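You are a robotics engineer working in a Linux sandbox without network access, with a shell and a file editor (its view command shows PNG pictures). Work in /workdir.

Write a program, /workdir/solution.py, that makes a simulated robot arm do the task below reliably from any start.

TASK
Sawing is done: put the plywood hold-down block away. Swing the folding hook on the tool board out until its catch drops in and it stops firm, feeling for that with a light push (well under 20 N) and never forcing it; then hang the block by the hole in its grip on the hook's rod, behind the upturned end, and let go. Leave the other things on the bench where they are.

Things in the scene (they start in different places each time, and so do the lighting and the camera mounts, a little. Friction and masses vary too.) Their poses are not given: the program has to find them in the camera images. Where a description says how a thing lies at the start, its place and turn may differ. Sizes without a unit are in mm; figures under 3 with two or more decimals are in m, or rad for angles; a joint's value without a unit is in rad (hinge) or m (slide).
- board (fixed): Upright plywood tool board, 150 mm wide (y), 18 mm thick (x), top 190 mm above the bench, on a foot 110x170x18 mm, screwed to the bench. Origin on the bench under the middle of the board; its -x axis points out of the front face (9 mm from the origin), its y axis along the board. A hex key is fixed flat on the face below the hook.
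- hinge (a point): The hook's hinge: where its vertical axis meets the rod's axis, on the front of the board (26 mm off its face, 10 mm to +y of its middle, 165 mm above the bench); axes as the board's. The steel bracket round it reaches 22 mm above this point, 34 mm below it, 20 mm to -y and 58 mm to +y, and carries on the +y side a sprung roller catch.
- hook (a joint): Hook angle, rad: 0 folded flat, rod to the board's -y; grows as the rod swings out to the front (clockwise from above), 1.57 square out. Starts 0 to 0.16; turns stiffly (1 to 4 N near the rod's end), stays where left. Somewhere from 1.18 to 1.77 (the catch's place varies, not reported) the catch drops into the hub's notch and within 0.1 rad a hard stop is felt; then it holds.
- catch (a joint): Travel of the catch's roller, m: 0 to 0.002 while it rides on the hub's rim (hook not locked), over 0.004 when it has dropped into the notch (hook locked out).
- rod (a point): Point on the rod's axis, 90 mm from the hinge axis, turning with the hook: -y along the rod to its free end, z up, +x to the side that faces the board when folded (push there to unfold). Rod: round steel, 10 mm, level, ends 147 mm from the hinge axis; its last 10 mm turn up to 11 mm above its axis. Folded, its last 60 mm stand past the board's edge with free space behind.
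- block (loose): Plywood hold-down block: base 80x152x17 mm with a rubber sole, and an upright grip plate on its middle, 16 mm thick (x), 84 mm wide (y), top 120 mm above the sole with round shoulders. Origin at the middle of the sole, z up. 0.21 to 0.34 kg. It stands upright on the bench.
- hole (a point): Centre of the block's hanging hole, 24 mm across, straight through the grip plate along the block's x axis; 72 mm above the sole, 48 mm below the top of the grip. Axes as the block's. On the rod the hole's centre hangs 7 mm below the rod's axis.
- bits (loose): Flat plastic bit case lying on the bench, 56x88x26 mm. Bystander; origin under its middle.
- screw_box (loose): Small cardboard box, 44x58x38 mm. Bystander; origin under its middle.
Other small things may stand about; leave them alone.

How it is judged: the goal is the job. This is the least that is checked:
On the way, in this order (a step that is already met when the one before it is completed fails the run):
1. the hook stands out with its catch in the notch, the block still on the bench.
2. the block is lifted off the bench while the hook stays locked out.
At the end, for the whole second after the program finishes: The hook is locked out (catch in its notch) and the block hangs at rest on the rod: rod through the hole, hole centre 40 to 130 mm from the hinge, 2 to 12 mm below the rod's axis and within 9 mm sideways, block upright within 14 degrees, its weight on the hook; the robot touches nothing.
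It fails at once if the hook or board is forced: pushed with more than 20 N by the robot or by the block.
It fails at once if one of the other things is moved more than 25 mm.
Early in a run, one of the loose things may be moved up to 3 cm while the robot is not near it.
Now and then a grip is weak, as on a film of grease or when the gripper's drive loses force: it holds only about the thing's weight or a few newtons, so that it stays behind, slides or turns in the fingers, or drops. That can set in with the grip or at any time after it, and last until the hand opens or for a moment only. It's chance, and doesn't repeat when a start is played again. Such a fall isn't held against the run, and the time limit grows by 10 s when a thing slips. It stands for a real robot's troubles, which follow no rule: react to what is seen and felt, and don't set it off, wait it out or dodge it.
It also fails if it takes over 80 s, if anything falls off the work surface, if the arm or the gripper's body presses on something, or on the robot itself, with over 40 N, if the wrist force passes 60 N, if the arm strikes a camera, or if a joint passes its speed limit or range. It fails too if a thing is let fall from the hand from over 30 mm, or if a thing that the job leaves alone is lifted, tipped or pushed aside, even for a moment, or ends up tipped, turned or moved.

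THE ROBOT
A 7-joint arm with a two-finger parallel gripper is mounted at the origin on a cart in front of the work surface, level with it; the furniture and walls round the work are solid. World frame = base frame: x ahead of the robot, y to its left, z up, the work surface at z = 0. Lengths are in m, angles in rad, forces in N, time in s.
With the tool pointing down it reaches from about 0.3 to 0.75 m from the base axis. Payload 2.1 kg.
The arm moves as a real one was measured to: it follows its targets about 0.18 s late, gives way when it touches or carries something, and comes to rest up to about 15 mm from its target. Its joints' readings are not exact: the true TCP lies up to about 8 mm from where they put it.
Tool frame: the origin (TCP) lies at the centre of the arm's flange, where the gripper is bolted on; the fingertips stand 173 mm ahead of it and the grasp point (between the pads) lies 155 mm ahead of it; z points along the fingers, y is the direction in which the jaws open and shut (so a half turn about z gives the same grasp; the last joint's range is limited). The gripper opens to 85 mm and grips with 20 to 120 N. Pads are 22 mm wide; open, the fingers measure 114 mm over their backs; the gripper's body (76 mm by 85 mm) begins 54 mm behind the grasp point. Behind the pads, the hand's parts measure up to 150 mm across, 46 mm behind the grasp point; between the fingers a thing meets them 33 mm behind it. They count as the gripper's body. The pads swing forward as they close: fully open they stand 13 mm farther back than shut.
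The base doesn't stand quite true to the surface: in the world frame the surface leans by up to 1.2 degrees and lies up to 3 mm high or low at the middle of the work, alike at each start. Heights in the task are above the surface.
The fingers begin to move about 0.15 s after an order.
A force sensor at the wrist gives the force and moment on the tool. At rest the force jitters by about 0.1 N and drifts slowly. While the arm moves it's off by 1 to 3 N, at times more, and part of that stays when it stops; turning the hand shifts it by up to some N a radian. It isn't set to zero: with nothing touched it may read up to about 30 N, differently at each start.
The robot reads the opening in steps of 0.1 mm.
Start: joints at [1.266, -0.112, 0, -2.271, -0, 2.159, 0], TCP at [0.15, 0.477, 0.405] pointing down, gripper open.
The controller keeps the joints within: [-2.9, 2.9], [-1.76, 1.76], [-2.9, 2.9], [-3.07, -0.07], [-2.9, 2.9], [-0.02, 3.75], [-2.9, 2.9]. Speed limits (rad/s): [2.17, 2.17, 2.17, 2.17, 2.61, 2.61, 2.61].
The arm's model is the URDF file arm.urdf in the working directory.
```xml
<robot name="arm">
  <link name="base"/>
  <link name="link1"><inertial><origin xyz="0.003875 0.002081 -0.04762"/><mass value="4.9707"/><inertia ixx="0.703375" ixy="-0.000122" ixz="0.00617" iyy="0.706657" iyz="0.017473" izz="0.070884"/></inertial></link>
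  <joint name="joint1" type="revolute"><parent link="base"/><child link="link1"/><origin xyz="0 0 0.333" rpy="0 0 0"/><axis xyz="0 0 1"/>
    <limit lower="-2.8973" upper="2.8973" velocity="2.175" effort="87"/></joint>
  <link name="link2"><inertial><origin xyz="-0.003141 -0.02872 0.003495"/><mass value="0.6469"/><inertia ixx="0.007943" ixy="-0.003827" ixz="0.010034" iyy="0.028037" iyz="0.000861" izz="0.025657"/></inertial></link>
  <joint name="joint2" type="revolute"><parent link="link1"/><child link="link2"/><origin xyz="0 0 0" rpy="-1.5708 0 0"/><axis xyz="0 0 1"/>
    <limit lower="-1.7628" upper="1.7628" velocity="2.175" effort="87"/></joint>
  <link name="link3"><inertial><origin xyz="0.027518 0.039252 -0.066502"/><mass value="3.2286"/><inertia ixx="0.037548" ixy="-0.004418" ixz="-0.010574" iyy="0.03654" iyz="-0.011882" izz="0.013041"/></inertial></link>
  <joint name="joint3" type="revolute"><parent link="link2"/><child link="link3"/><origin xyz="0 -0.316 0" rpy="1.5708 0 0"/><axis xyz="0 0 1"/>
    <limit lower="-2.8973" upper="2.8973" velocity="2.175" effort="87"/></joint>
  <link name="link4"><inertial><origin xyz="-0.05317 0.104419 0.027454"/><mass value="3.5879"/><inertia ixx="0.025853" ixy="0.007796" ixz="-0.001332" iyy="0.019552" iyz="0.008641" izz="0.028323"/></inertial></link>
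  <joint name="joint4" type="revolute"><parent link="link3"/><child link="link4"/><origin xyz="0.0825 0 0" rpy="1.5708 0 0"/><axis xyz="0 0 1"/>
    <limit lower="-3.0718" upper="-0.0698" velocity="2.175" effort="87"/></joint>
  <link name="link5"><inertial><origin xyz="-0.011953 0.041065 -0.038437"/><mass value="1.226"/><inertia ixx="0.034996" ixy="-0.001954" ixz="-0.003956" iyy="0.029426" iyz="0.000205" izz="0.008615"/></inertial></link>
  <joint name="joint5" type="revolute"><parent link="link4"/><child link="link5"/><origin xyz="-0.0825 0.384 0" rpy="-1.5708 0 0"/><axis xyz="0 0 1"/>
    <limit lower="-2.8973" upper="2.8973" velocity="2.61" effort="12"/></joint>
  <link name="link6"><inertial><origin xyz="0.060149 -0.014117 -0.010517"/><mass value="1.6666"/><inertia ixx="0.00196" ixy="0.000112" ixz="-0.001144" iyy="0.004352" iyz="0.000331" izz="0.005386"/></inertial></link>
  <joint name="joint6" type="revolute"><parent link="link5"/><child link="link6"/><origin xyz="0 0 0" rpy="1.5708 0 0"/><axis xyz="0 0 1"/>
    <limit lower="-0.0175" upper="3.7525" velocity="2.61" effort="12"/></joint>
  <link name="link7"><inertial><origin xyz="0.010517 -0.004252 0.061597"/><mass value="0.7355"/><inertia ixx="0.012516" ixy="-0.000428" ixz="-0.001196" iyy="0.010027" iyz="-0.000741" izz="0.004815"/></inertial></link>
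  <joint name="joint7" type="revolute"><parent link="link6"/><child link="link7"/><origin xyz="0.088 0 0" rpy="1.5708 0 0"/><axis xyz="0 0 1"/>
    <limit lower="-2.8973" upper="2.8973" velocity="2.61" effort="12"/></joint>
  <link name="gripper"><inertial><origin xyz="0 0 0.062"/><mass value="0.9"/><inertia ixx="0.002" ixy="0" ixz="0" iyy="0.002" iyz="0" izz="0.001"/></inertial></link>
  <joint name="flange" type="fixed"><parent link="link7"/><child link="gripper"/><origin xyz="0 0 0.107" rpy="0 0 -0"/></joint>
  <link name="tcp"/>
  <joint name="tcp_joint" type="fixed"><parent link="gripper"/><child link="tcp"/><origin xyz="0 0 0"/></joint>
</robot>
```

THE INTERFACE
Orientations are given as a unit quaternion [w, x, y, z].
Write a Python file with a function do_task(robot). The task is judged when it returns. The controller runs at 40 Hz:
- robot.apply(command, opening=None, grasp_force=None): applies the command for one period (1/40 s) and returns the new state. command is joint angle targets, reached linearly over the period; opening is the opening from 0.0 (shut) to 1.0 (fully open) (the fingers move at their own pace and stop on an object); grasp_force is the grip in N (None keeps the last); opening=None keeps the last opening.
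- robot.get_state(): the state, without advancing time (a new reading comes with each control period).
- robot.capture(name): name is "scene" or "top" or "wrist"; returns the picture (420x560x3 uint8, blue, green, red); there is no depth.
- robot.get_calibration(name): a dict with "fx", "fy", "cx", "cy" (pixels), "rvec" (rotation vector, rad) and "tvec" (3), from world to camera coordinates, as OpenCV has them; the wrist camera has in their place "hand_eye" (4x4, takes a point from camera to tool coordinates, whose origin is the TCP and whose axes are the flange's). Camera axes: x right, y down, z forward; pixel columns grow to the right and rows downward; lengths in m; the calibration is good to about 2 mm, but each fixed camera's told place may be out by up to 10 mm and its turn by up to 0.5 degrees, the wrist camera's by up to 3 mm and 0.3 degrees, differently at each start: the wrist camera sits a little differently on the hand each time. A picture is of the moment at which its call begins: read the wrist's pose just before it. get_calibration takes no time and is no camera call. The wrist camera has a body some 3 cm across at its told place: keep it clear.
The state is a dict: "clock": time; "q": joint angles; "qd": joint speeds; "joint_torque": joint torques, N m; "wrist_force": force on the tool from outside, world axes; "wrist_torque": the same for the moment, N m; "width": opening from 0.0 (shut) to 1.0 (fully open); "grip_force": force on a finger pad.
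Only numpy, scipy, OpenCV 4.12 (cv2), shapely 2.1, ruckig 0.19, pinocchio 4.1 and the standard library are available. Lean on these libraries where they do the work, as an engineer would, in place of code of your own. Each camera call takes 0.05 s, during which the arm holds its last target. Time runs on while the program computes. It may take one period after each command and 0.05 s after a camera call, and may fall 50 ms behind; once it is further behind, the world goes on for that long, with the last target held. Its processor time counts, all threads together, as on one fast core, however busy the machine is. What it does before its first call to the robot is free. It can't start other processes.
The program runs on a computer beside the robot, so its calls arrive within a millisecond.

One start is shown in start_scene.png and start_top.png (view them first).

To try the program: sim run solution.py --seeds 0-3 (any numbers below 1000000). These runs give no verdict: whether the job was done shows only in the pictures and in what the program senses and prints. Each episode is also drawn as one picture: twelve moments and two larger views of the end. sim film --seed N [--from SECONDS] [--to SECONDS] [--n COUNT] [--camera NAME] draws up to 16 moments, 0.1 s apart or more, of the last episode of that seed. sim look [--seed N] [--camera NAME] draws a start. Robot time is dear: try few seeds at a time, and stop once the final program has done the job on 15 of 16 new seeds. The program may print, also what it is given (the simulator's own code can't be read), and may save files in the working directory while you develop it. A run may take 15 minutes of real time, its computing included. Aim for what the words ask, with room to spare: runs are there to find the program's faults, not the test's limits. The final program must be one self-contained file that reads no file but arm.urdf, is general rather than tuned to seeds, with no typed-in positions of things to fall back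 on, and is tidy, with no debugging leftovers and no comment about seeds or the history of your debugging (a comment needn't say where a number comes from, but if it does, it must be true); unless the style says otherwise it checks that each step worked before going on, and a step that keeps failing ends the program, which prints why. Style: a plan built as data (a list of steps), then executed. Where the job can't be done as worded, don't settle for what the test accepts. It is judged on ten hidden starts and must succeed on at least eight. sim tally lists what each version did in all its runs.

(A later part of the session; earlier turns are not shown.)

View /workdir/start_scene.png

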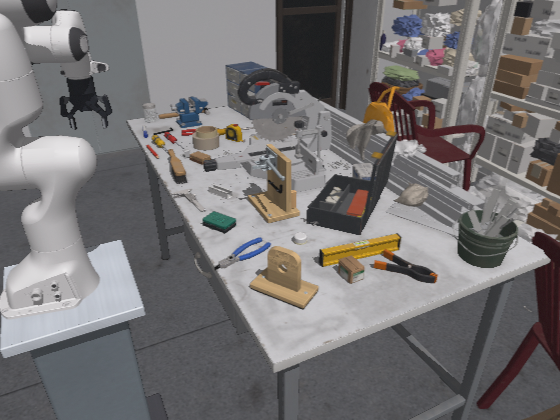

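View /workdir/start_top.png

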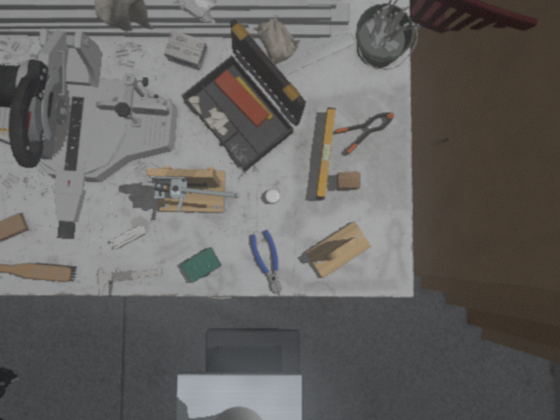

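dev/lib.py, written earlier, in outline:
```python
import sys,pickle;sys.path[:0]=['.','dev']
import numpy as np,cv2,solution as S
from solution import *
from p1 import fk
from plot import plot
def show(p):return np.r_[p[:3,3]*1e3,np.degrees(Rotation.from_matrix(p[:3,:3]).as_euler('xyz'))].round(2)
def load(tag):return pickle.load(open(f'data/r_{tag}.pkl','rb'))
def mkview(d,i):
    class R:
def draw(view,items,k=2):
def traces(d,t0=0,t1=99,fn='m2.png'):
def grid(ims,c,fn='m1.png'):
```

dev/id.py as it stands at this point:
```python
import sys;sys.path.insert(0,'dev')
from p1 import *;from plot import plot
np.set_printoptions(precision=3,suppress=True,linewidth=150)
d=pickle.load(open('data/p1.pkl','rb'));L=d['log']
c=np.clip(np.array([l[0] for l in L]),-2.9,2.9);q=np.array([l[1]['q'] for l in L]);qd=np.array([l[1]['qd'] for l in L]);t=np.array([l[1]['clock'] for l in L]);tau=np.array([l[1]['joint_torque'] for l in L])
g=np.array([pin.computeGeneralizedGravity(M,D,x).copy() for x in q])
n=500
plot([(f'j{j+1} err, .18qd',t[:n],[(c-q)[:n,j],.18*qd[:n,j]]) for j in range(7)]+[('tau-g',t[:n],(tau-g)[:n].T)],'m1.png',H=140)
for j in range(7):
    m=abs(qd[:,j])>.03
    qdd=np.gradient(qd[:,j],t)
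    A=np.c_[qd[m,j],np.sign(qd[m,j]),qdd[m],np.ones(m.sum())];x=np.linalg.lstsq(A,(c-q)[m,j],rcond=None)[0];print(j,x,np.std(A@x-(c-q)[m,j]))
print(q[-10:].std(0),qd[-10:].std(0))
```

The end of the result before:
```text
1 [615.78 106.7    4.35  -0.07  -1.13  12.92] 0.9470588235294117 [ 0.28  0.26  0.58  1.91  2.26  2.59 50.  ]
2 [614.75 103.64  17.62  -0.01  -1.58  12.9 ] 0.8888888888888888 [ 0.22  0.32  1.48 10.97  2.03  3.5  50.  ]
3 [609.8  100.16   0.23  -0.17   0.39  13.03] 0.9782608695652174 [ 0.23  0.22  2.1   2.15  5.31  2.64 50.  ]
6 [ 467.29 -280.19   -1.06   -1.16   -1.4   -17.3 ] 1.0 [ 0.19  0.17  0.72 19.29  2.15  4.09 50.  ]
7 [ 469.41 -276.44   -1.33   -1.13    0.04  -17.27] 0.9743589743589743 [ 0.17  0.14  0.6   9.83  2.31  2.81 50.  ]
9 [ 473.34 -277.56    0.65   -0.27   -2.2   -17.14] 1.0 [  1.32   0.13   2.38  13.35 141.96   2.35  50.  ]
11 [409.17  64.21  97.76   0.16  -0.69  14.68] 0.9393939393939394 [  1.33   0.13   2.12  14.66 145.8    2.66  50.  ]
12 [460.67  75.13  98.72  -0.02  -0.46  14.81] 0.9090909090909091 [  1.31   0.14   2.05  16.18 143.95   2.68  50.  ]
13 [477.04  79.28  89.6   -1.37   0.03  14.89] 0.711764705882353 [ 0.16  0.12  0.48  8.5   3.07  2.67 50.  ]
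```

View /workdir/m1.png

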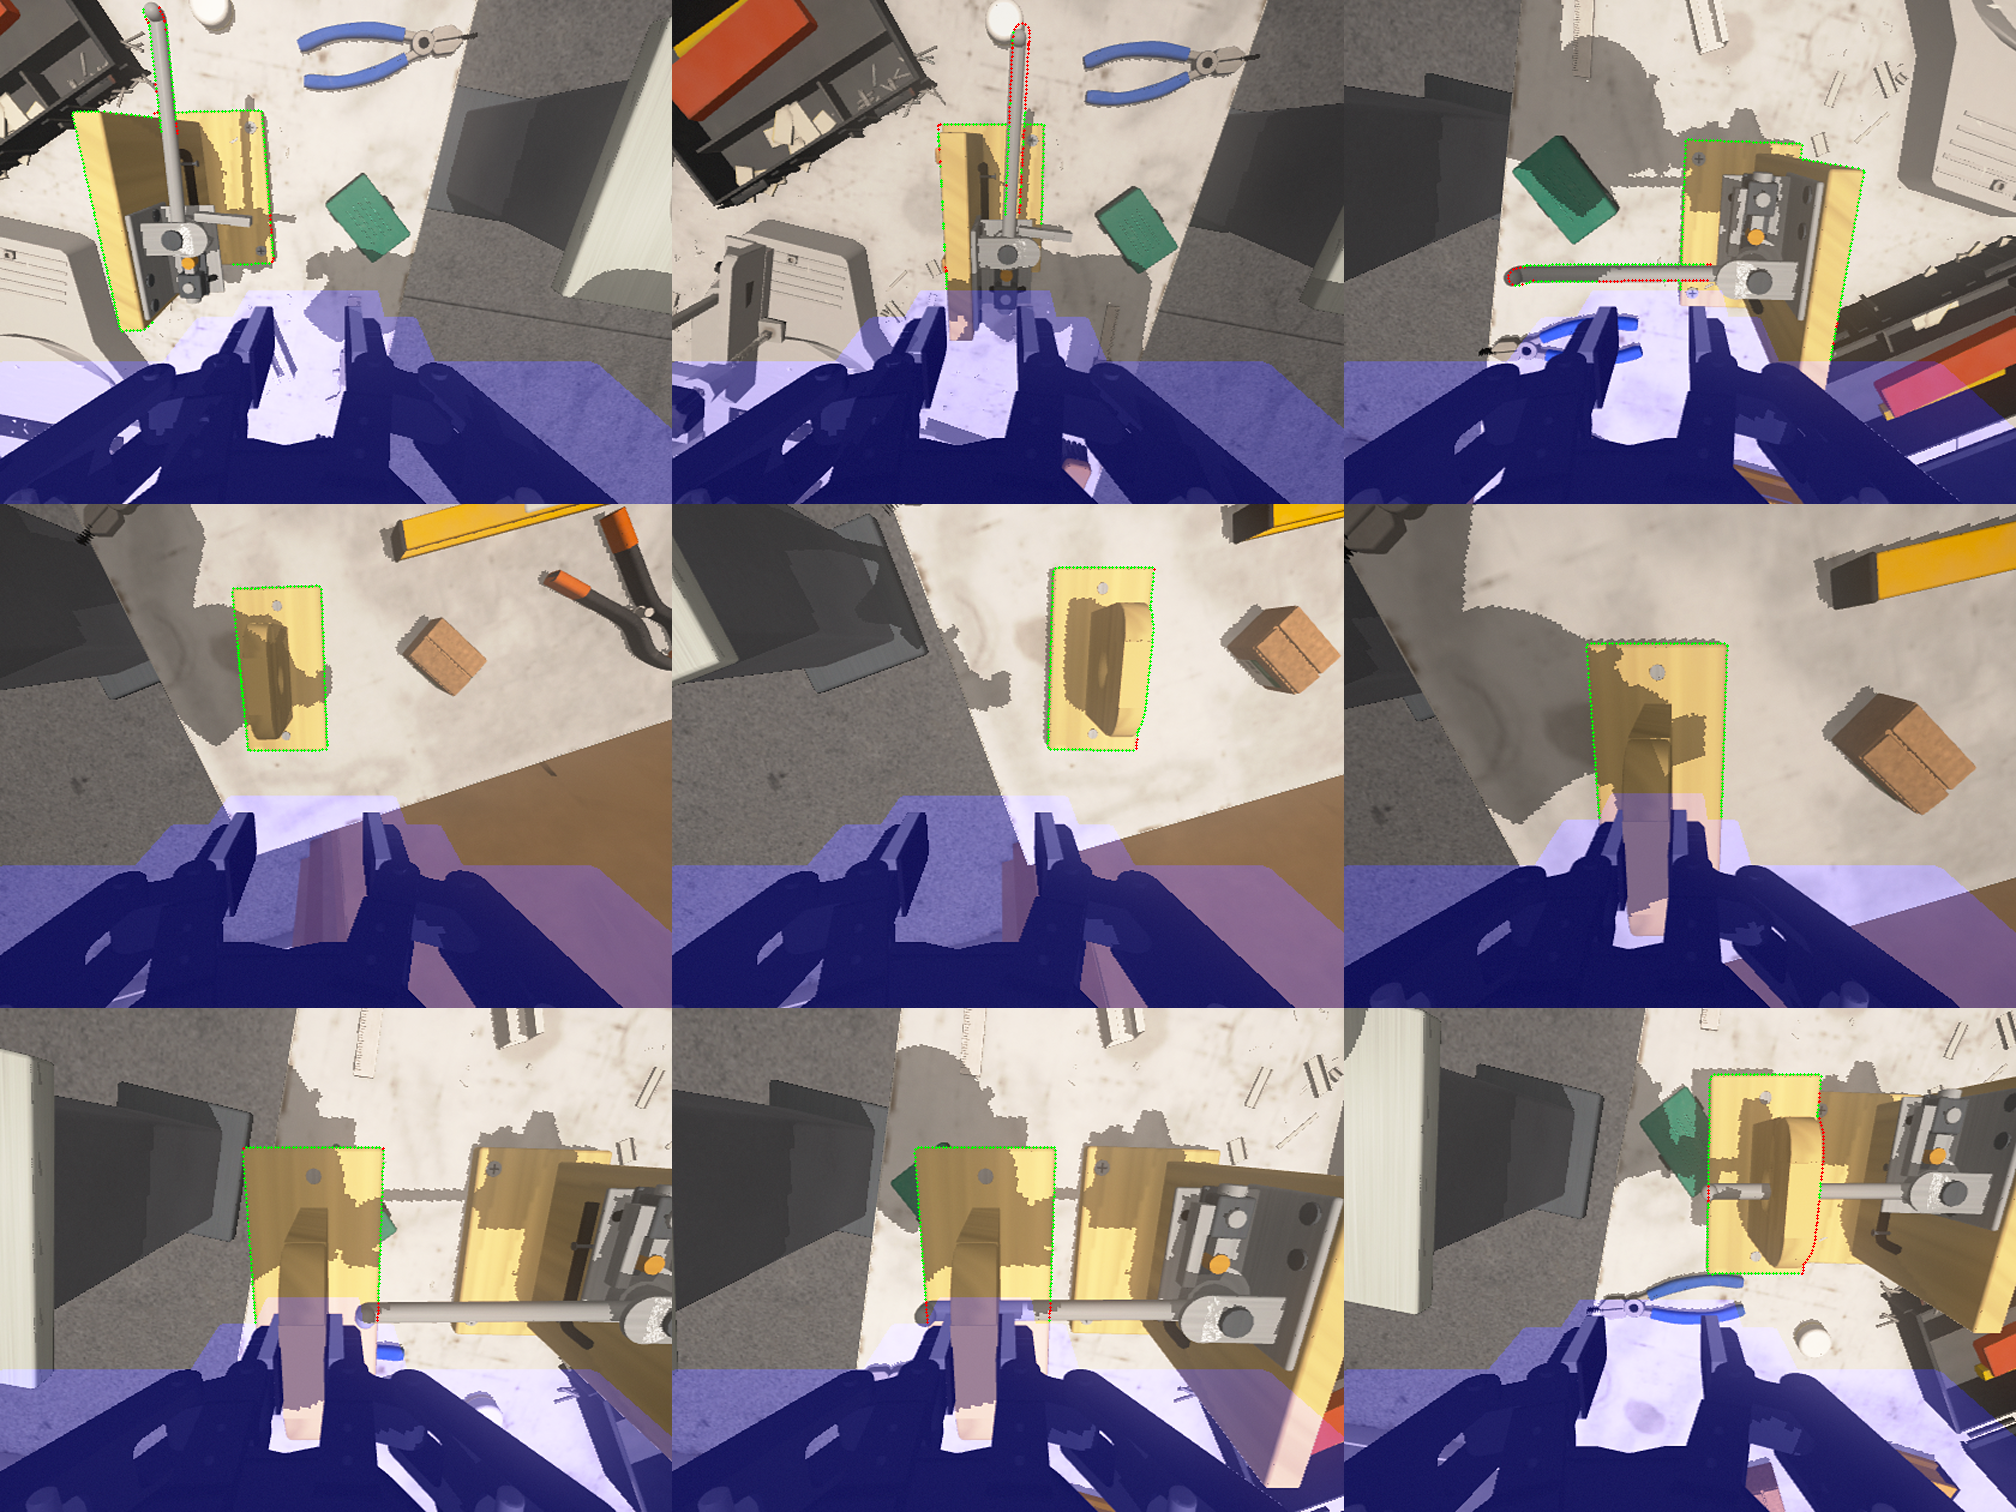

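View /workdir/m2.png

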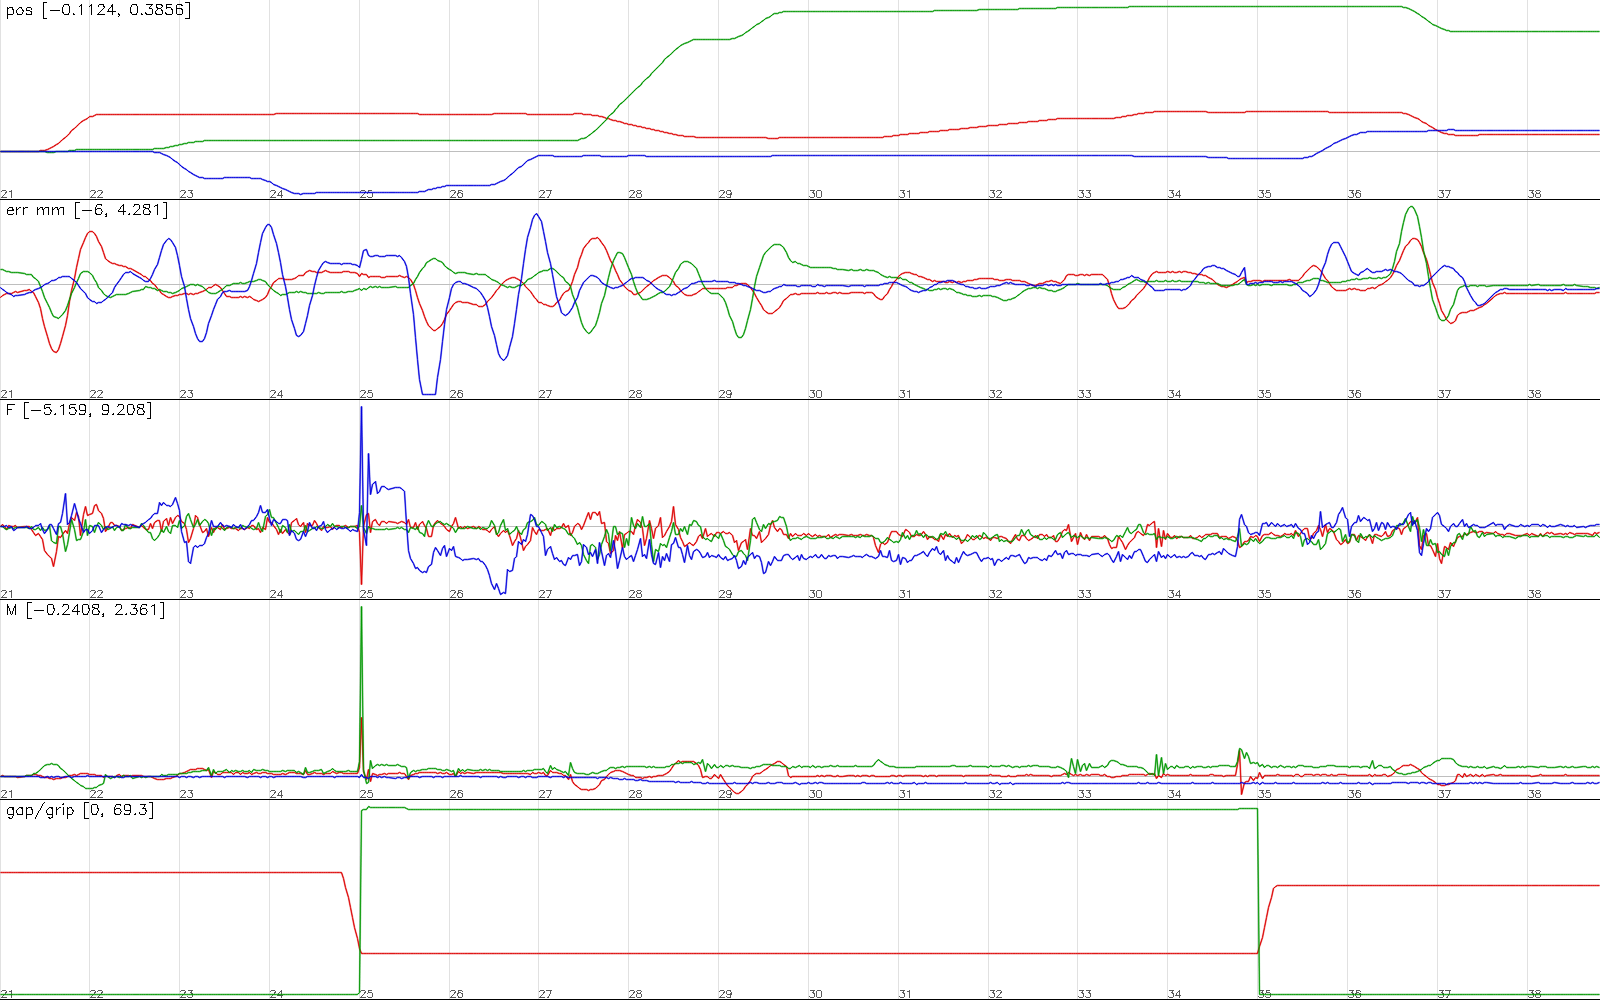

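```bash
cd /workdir; cat > dev/t8.py <<'E'
from lib import *
from scipy.optimize import least_squares
def go(tag,B0,K0,a0,a1,extra=None):
    d=load(tag);obs=[];idx=[1,3,4,5,6,7,8,9]
    if extra:d['shots']=d['shots'][:10]+extra;idx+=[10,11,13,14,17,18,19]
    for i in idx:
        v=mkview(d,i);isb=i<6 or 10<=i<17
        m,p,a=(BOARD,B0,a0 if i<3 or i>9 else a1) if isb else (BLOCK,K0,0)
        s,p=best_match(v,m,[p],[0],.02)
        f=fit([v],m,p,(.02,.02,.02,.1,.02,.1,.1),a)
        c=contour(v,m,f.pose,a,('wood',));px=c.pixels(v,f.pose,a);off,ok=edge_offsets(v,c,px,2);ok&=abs(off)<1
        obs.append((isb,v,d['shots'][i][1]['q'],c.points[ok],c.normals[ok],(px+c.normals*off[:,None])[ok]))
    HE=d['cal']['wrist']['hand_eye']
    def run(sg):
        def res(x,sep=False):
            r=[]
            for isb,v,q,X,n,u in obs:
                o=x[13:19] if isb else x[19:25];X=X.copy()
                if isb:
                    foot=X[:,2]<.0181;X[foot,0]+=x[28];X[foot,:2]+=np.sign(X[foot,:2])*x[29];X[~foot,:2]+=np.sign(X[~foot,:2])*x[30]
                else:
                    base=X[:,2]<.0171;X[base,:2]+=np.sign(X[base,:2])*x[27];X[~base,2]+=x[31]
                T=(B0 if isb else K0)@transform(o[:3],o[3:])
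                C=fk(q+x[:7])@HE@transform(x[7:10],x[10:13]);p=place(np.linalg.inv(C)@T,X)
                r.append((((p[:,:2]/p[:,2:]*v.focal*(1+x[25])+v.centre)-u)*n).sum(1)+x[26])
            return r if sep else np.r_[np.concatenate(r),x[:13]/Calibration.SPREAD,x[25:]/sg]
        x=least_squares(res,np.zeros(32),x_scale=.01).x
        B=B0@transform(x[13:16],x[16:19]);K=K0@transform(x[19:22],x[22:25])
        print('j',np.degrees(x[:7]),x[7:10]*1e3,'f%',round(x[25]*100,2),'px',round(x[26],2),'base,footx,foot,board,platez',x[27:]*1e3,'\n   ',show(B),show(K),np.array([np.sqrt((r**2).mean()) for r in res(x,1)]))
    run(np.ones(7)*1e-7);run(np.array([.01]+[1e-7]*6));run(np.array([1e-7,1]+[1e-7]*5));run(np.array([1e-7,1e-7]+[.002]*5));run(np.array([.01,1]+[.002]*5))
p1=pickle.load(open('data/p1.pkl','rb'))
go('dee8',P(626,64,3,0,0,-10.7),P(532,-357,0,0,0,20),.13,1.3,[('wrist',s,im,[]) for s,im in p1['shots']])
go('8530',P(612,103,3,0,-1,12.9),P(470,-278,0,0,-1,-17.3),.045,1.54)
E
python3 dev/t8.py
```

```text
j [ 0.   -0.1  -0.53 -0.41  0.8  -0.1   1.16] [-2.41 -2.3  -0.51] f% -0.0 px -0.0 base,footx,foot,board,platez [-0. -0. -0. -0.  0.] 
    [620.82  61.07  -0.22   0.45   0.45 -12.75] [ 527.93 -354.41   -1.86    0.22    0.17   17.96] [0.25 0.4  0.21 0.15 0.35 0.41 0.4  0.39 0.23 0.27 0.37 0.36 0.26 0.4  0.28]
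j [ 0.   -0.27 -0.52 -0.49  0.81 -0.11  1.16] [-2.41 -2.53  0.84] f% -0.49 px -0.0 base,footx,foot,board,platez [-0. -0. -0. -0.  0.] 
    [620.83  61.21   0.49   0.49   0.35 -12.75] [ 528.09 -354.28   -0.7     0.18    0.1    17.95] [0.23 0.38 0.2  0.17 0.35 0.42 0.39 0.39 0.18 0.22 0.35 0.39 0.23 0.39 0.27]
j [ 0.    0.54 -0.51 -0.27  0.81 -0.17  1.15] [-2.4  -2.23 -0.56] f% -0.0 px -0.33 base,footx,foot,board,platez [-0.  0. -0.  0.  0.] 
    [617.63  61.03  -5.31   0.25   1.05 -12.75] [ 525.75 -352.46   -6.51    0.7     0.49   17.99] [0.2  0.37 0.17 0.18 0.29 0.35 0.38 0.42 0.18 0.19 0.26 0.36 0.18 0.33 0.25]
j [ 0.    0.52 -0.48 -0.26  0.8  -0.19  1.16] [-2.47 -2.16 -0.84] f% 0.0 px -0.0 base,footx,foot,board,platez [-0.29 -0.12 -0.42 -0.16 -0.05] 
    [617.93  61.27  -4.72   0.24   0.98 -12.73] [ 526.08 -352.26   -6.18    0.71    0.45   18.01] [0.21 0.38 0.17 0.18 0.31 0.37 0.37 0.42 0.16 0.18 0.25 0.36 0.17 0.3  0.24]
j [ 0.    0.57 -0.46 -0.24  0.8  -0.17  1.16] [-2.45 -2.14 -1.05] f% 0.14 px -0.25 base,footx,foot,board,platez [-0.05 -0.1  -0.15 -0.01  0.45] 
    [617.86  61.38  -5.16   0.23   1.02 -12.71] [ 526.13 -352.17   -6.8     0.72    0.46   18.03] [0.21 0.37 0.17 0.17 0.31 0.36 0.37 0.41 0.17 0.18 0.25 0.36 0.17 0.29 0.24]
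j [ 0.   -0.37  0.29 -0.95  0.75  0.5   0.96] [-0.42 -1.36 -1.51] f% -0.0 px -0.0 base,footx,foot,board,platez [-0.  0. -0.  0.  0.] 
    [606.77 108.1    1.03   0.47  -0.53  11.84] [ 473.68 -269.17   -0.63    0.11   -1.14  -18.44] [0.35 0.25 0.24 0.18 0.69 0.59 0.41 0.2 ]
j [ 0.   -0.47  0.3  -1.03  0.72  0.43  1.04] [-0.48 -0.98 -1.16] f% -1.26 px -0.0 base,footx,foot,board,platez [-0.  0.  0. -0.  0.] 
    [606.18 107.72   3.33   0.5   -0.55  11.85] [ 473.02 -268.96    2.69   -0.04   -1.2   -18.5 ] [0.32 0.25 0.27 0.22 0.54 0.54 0.36 0.26]
j [ 0.    0.3   0.22 -0.77  0.76  0.4   1.  ] [-0.54 -1.25 -2.04] f% -0.0 px -0.45 base,footx,foot,board,platez [-0.  0.  0.  0.  0.] 
    [603.68 106.77  -2.94   0.53   0.12  11.73] [ 471.05 -268.38   -3.37    0.14   -0.64  -18.58] [0.26 0.2  0.19 0.16 0.65 0.54 0.33 0.23]
j [ 0.    0.65  0.07 -0.31  0.78  0.24  1.01] [-0.62 -1.36 -2.62] f% -0.0 px -0.0 base,footx,foot,board,platez [-0.41  0.07 -0.29 -0.07  2.62] 
    [605.81 105.81  -3.04   0.58   0.14  11.56] [ 471.99 -270.2    -4.07   -0.14   -0.69  -18.77] [0.26 0.2  0.19 0.17 0.28 0.31 0.37 0.24]
j [-0.    0.48  0.04 -0.4   0.75  0.24  1.07] [-0.62 -1.1  -2.35] f% -0.61 px -0.09 base,footx,foot,board,platez [-0.33  0.23 -0.05 -0.06  2.44] 
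    [605.98 105.23  -0.98   0.58   0.05  11.52] [ 471.82 -270.66   -1.58   -0.21   -0.8   -18.83] [0.24 0.22 0.2  0.17 0.25 0.32 0.35 0.2 ]
```

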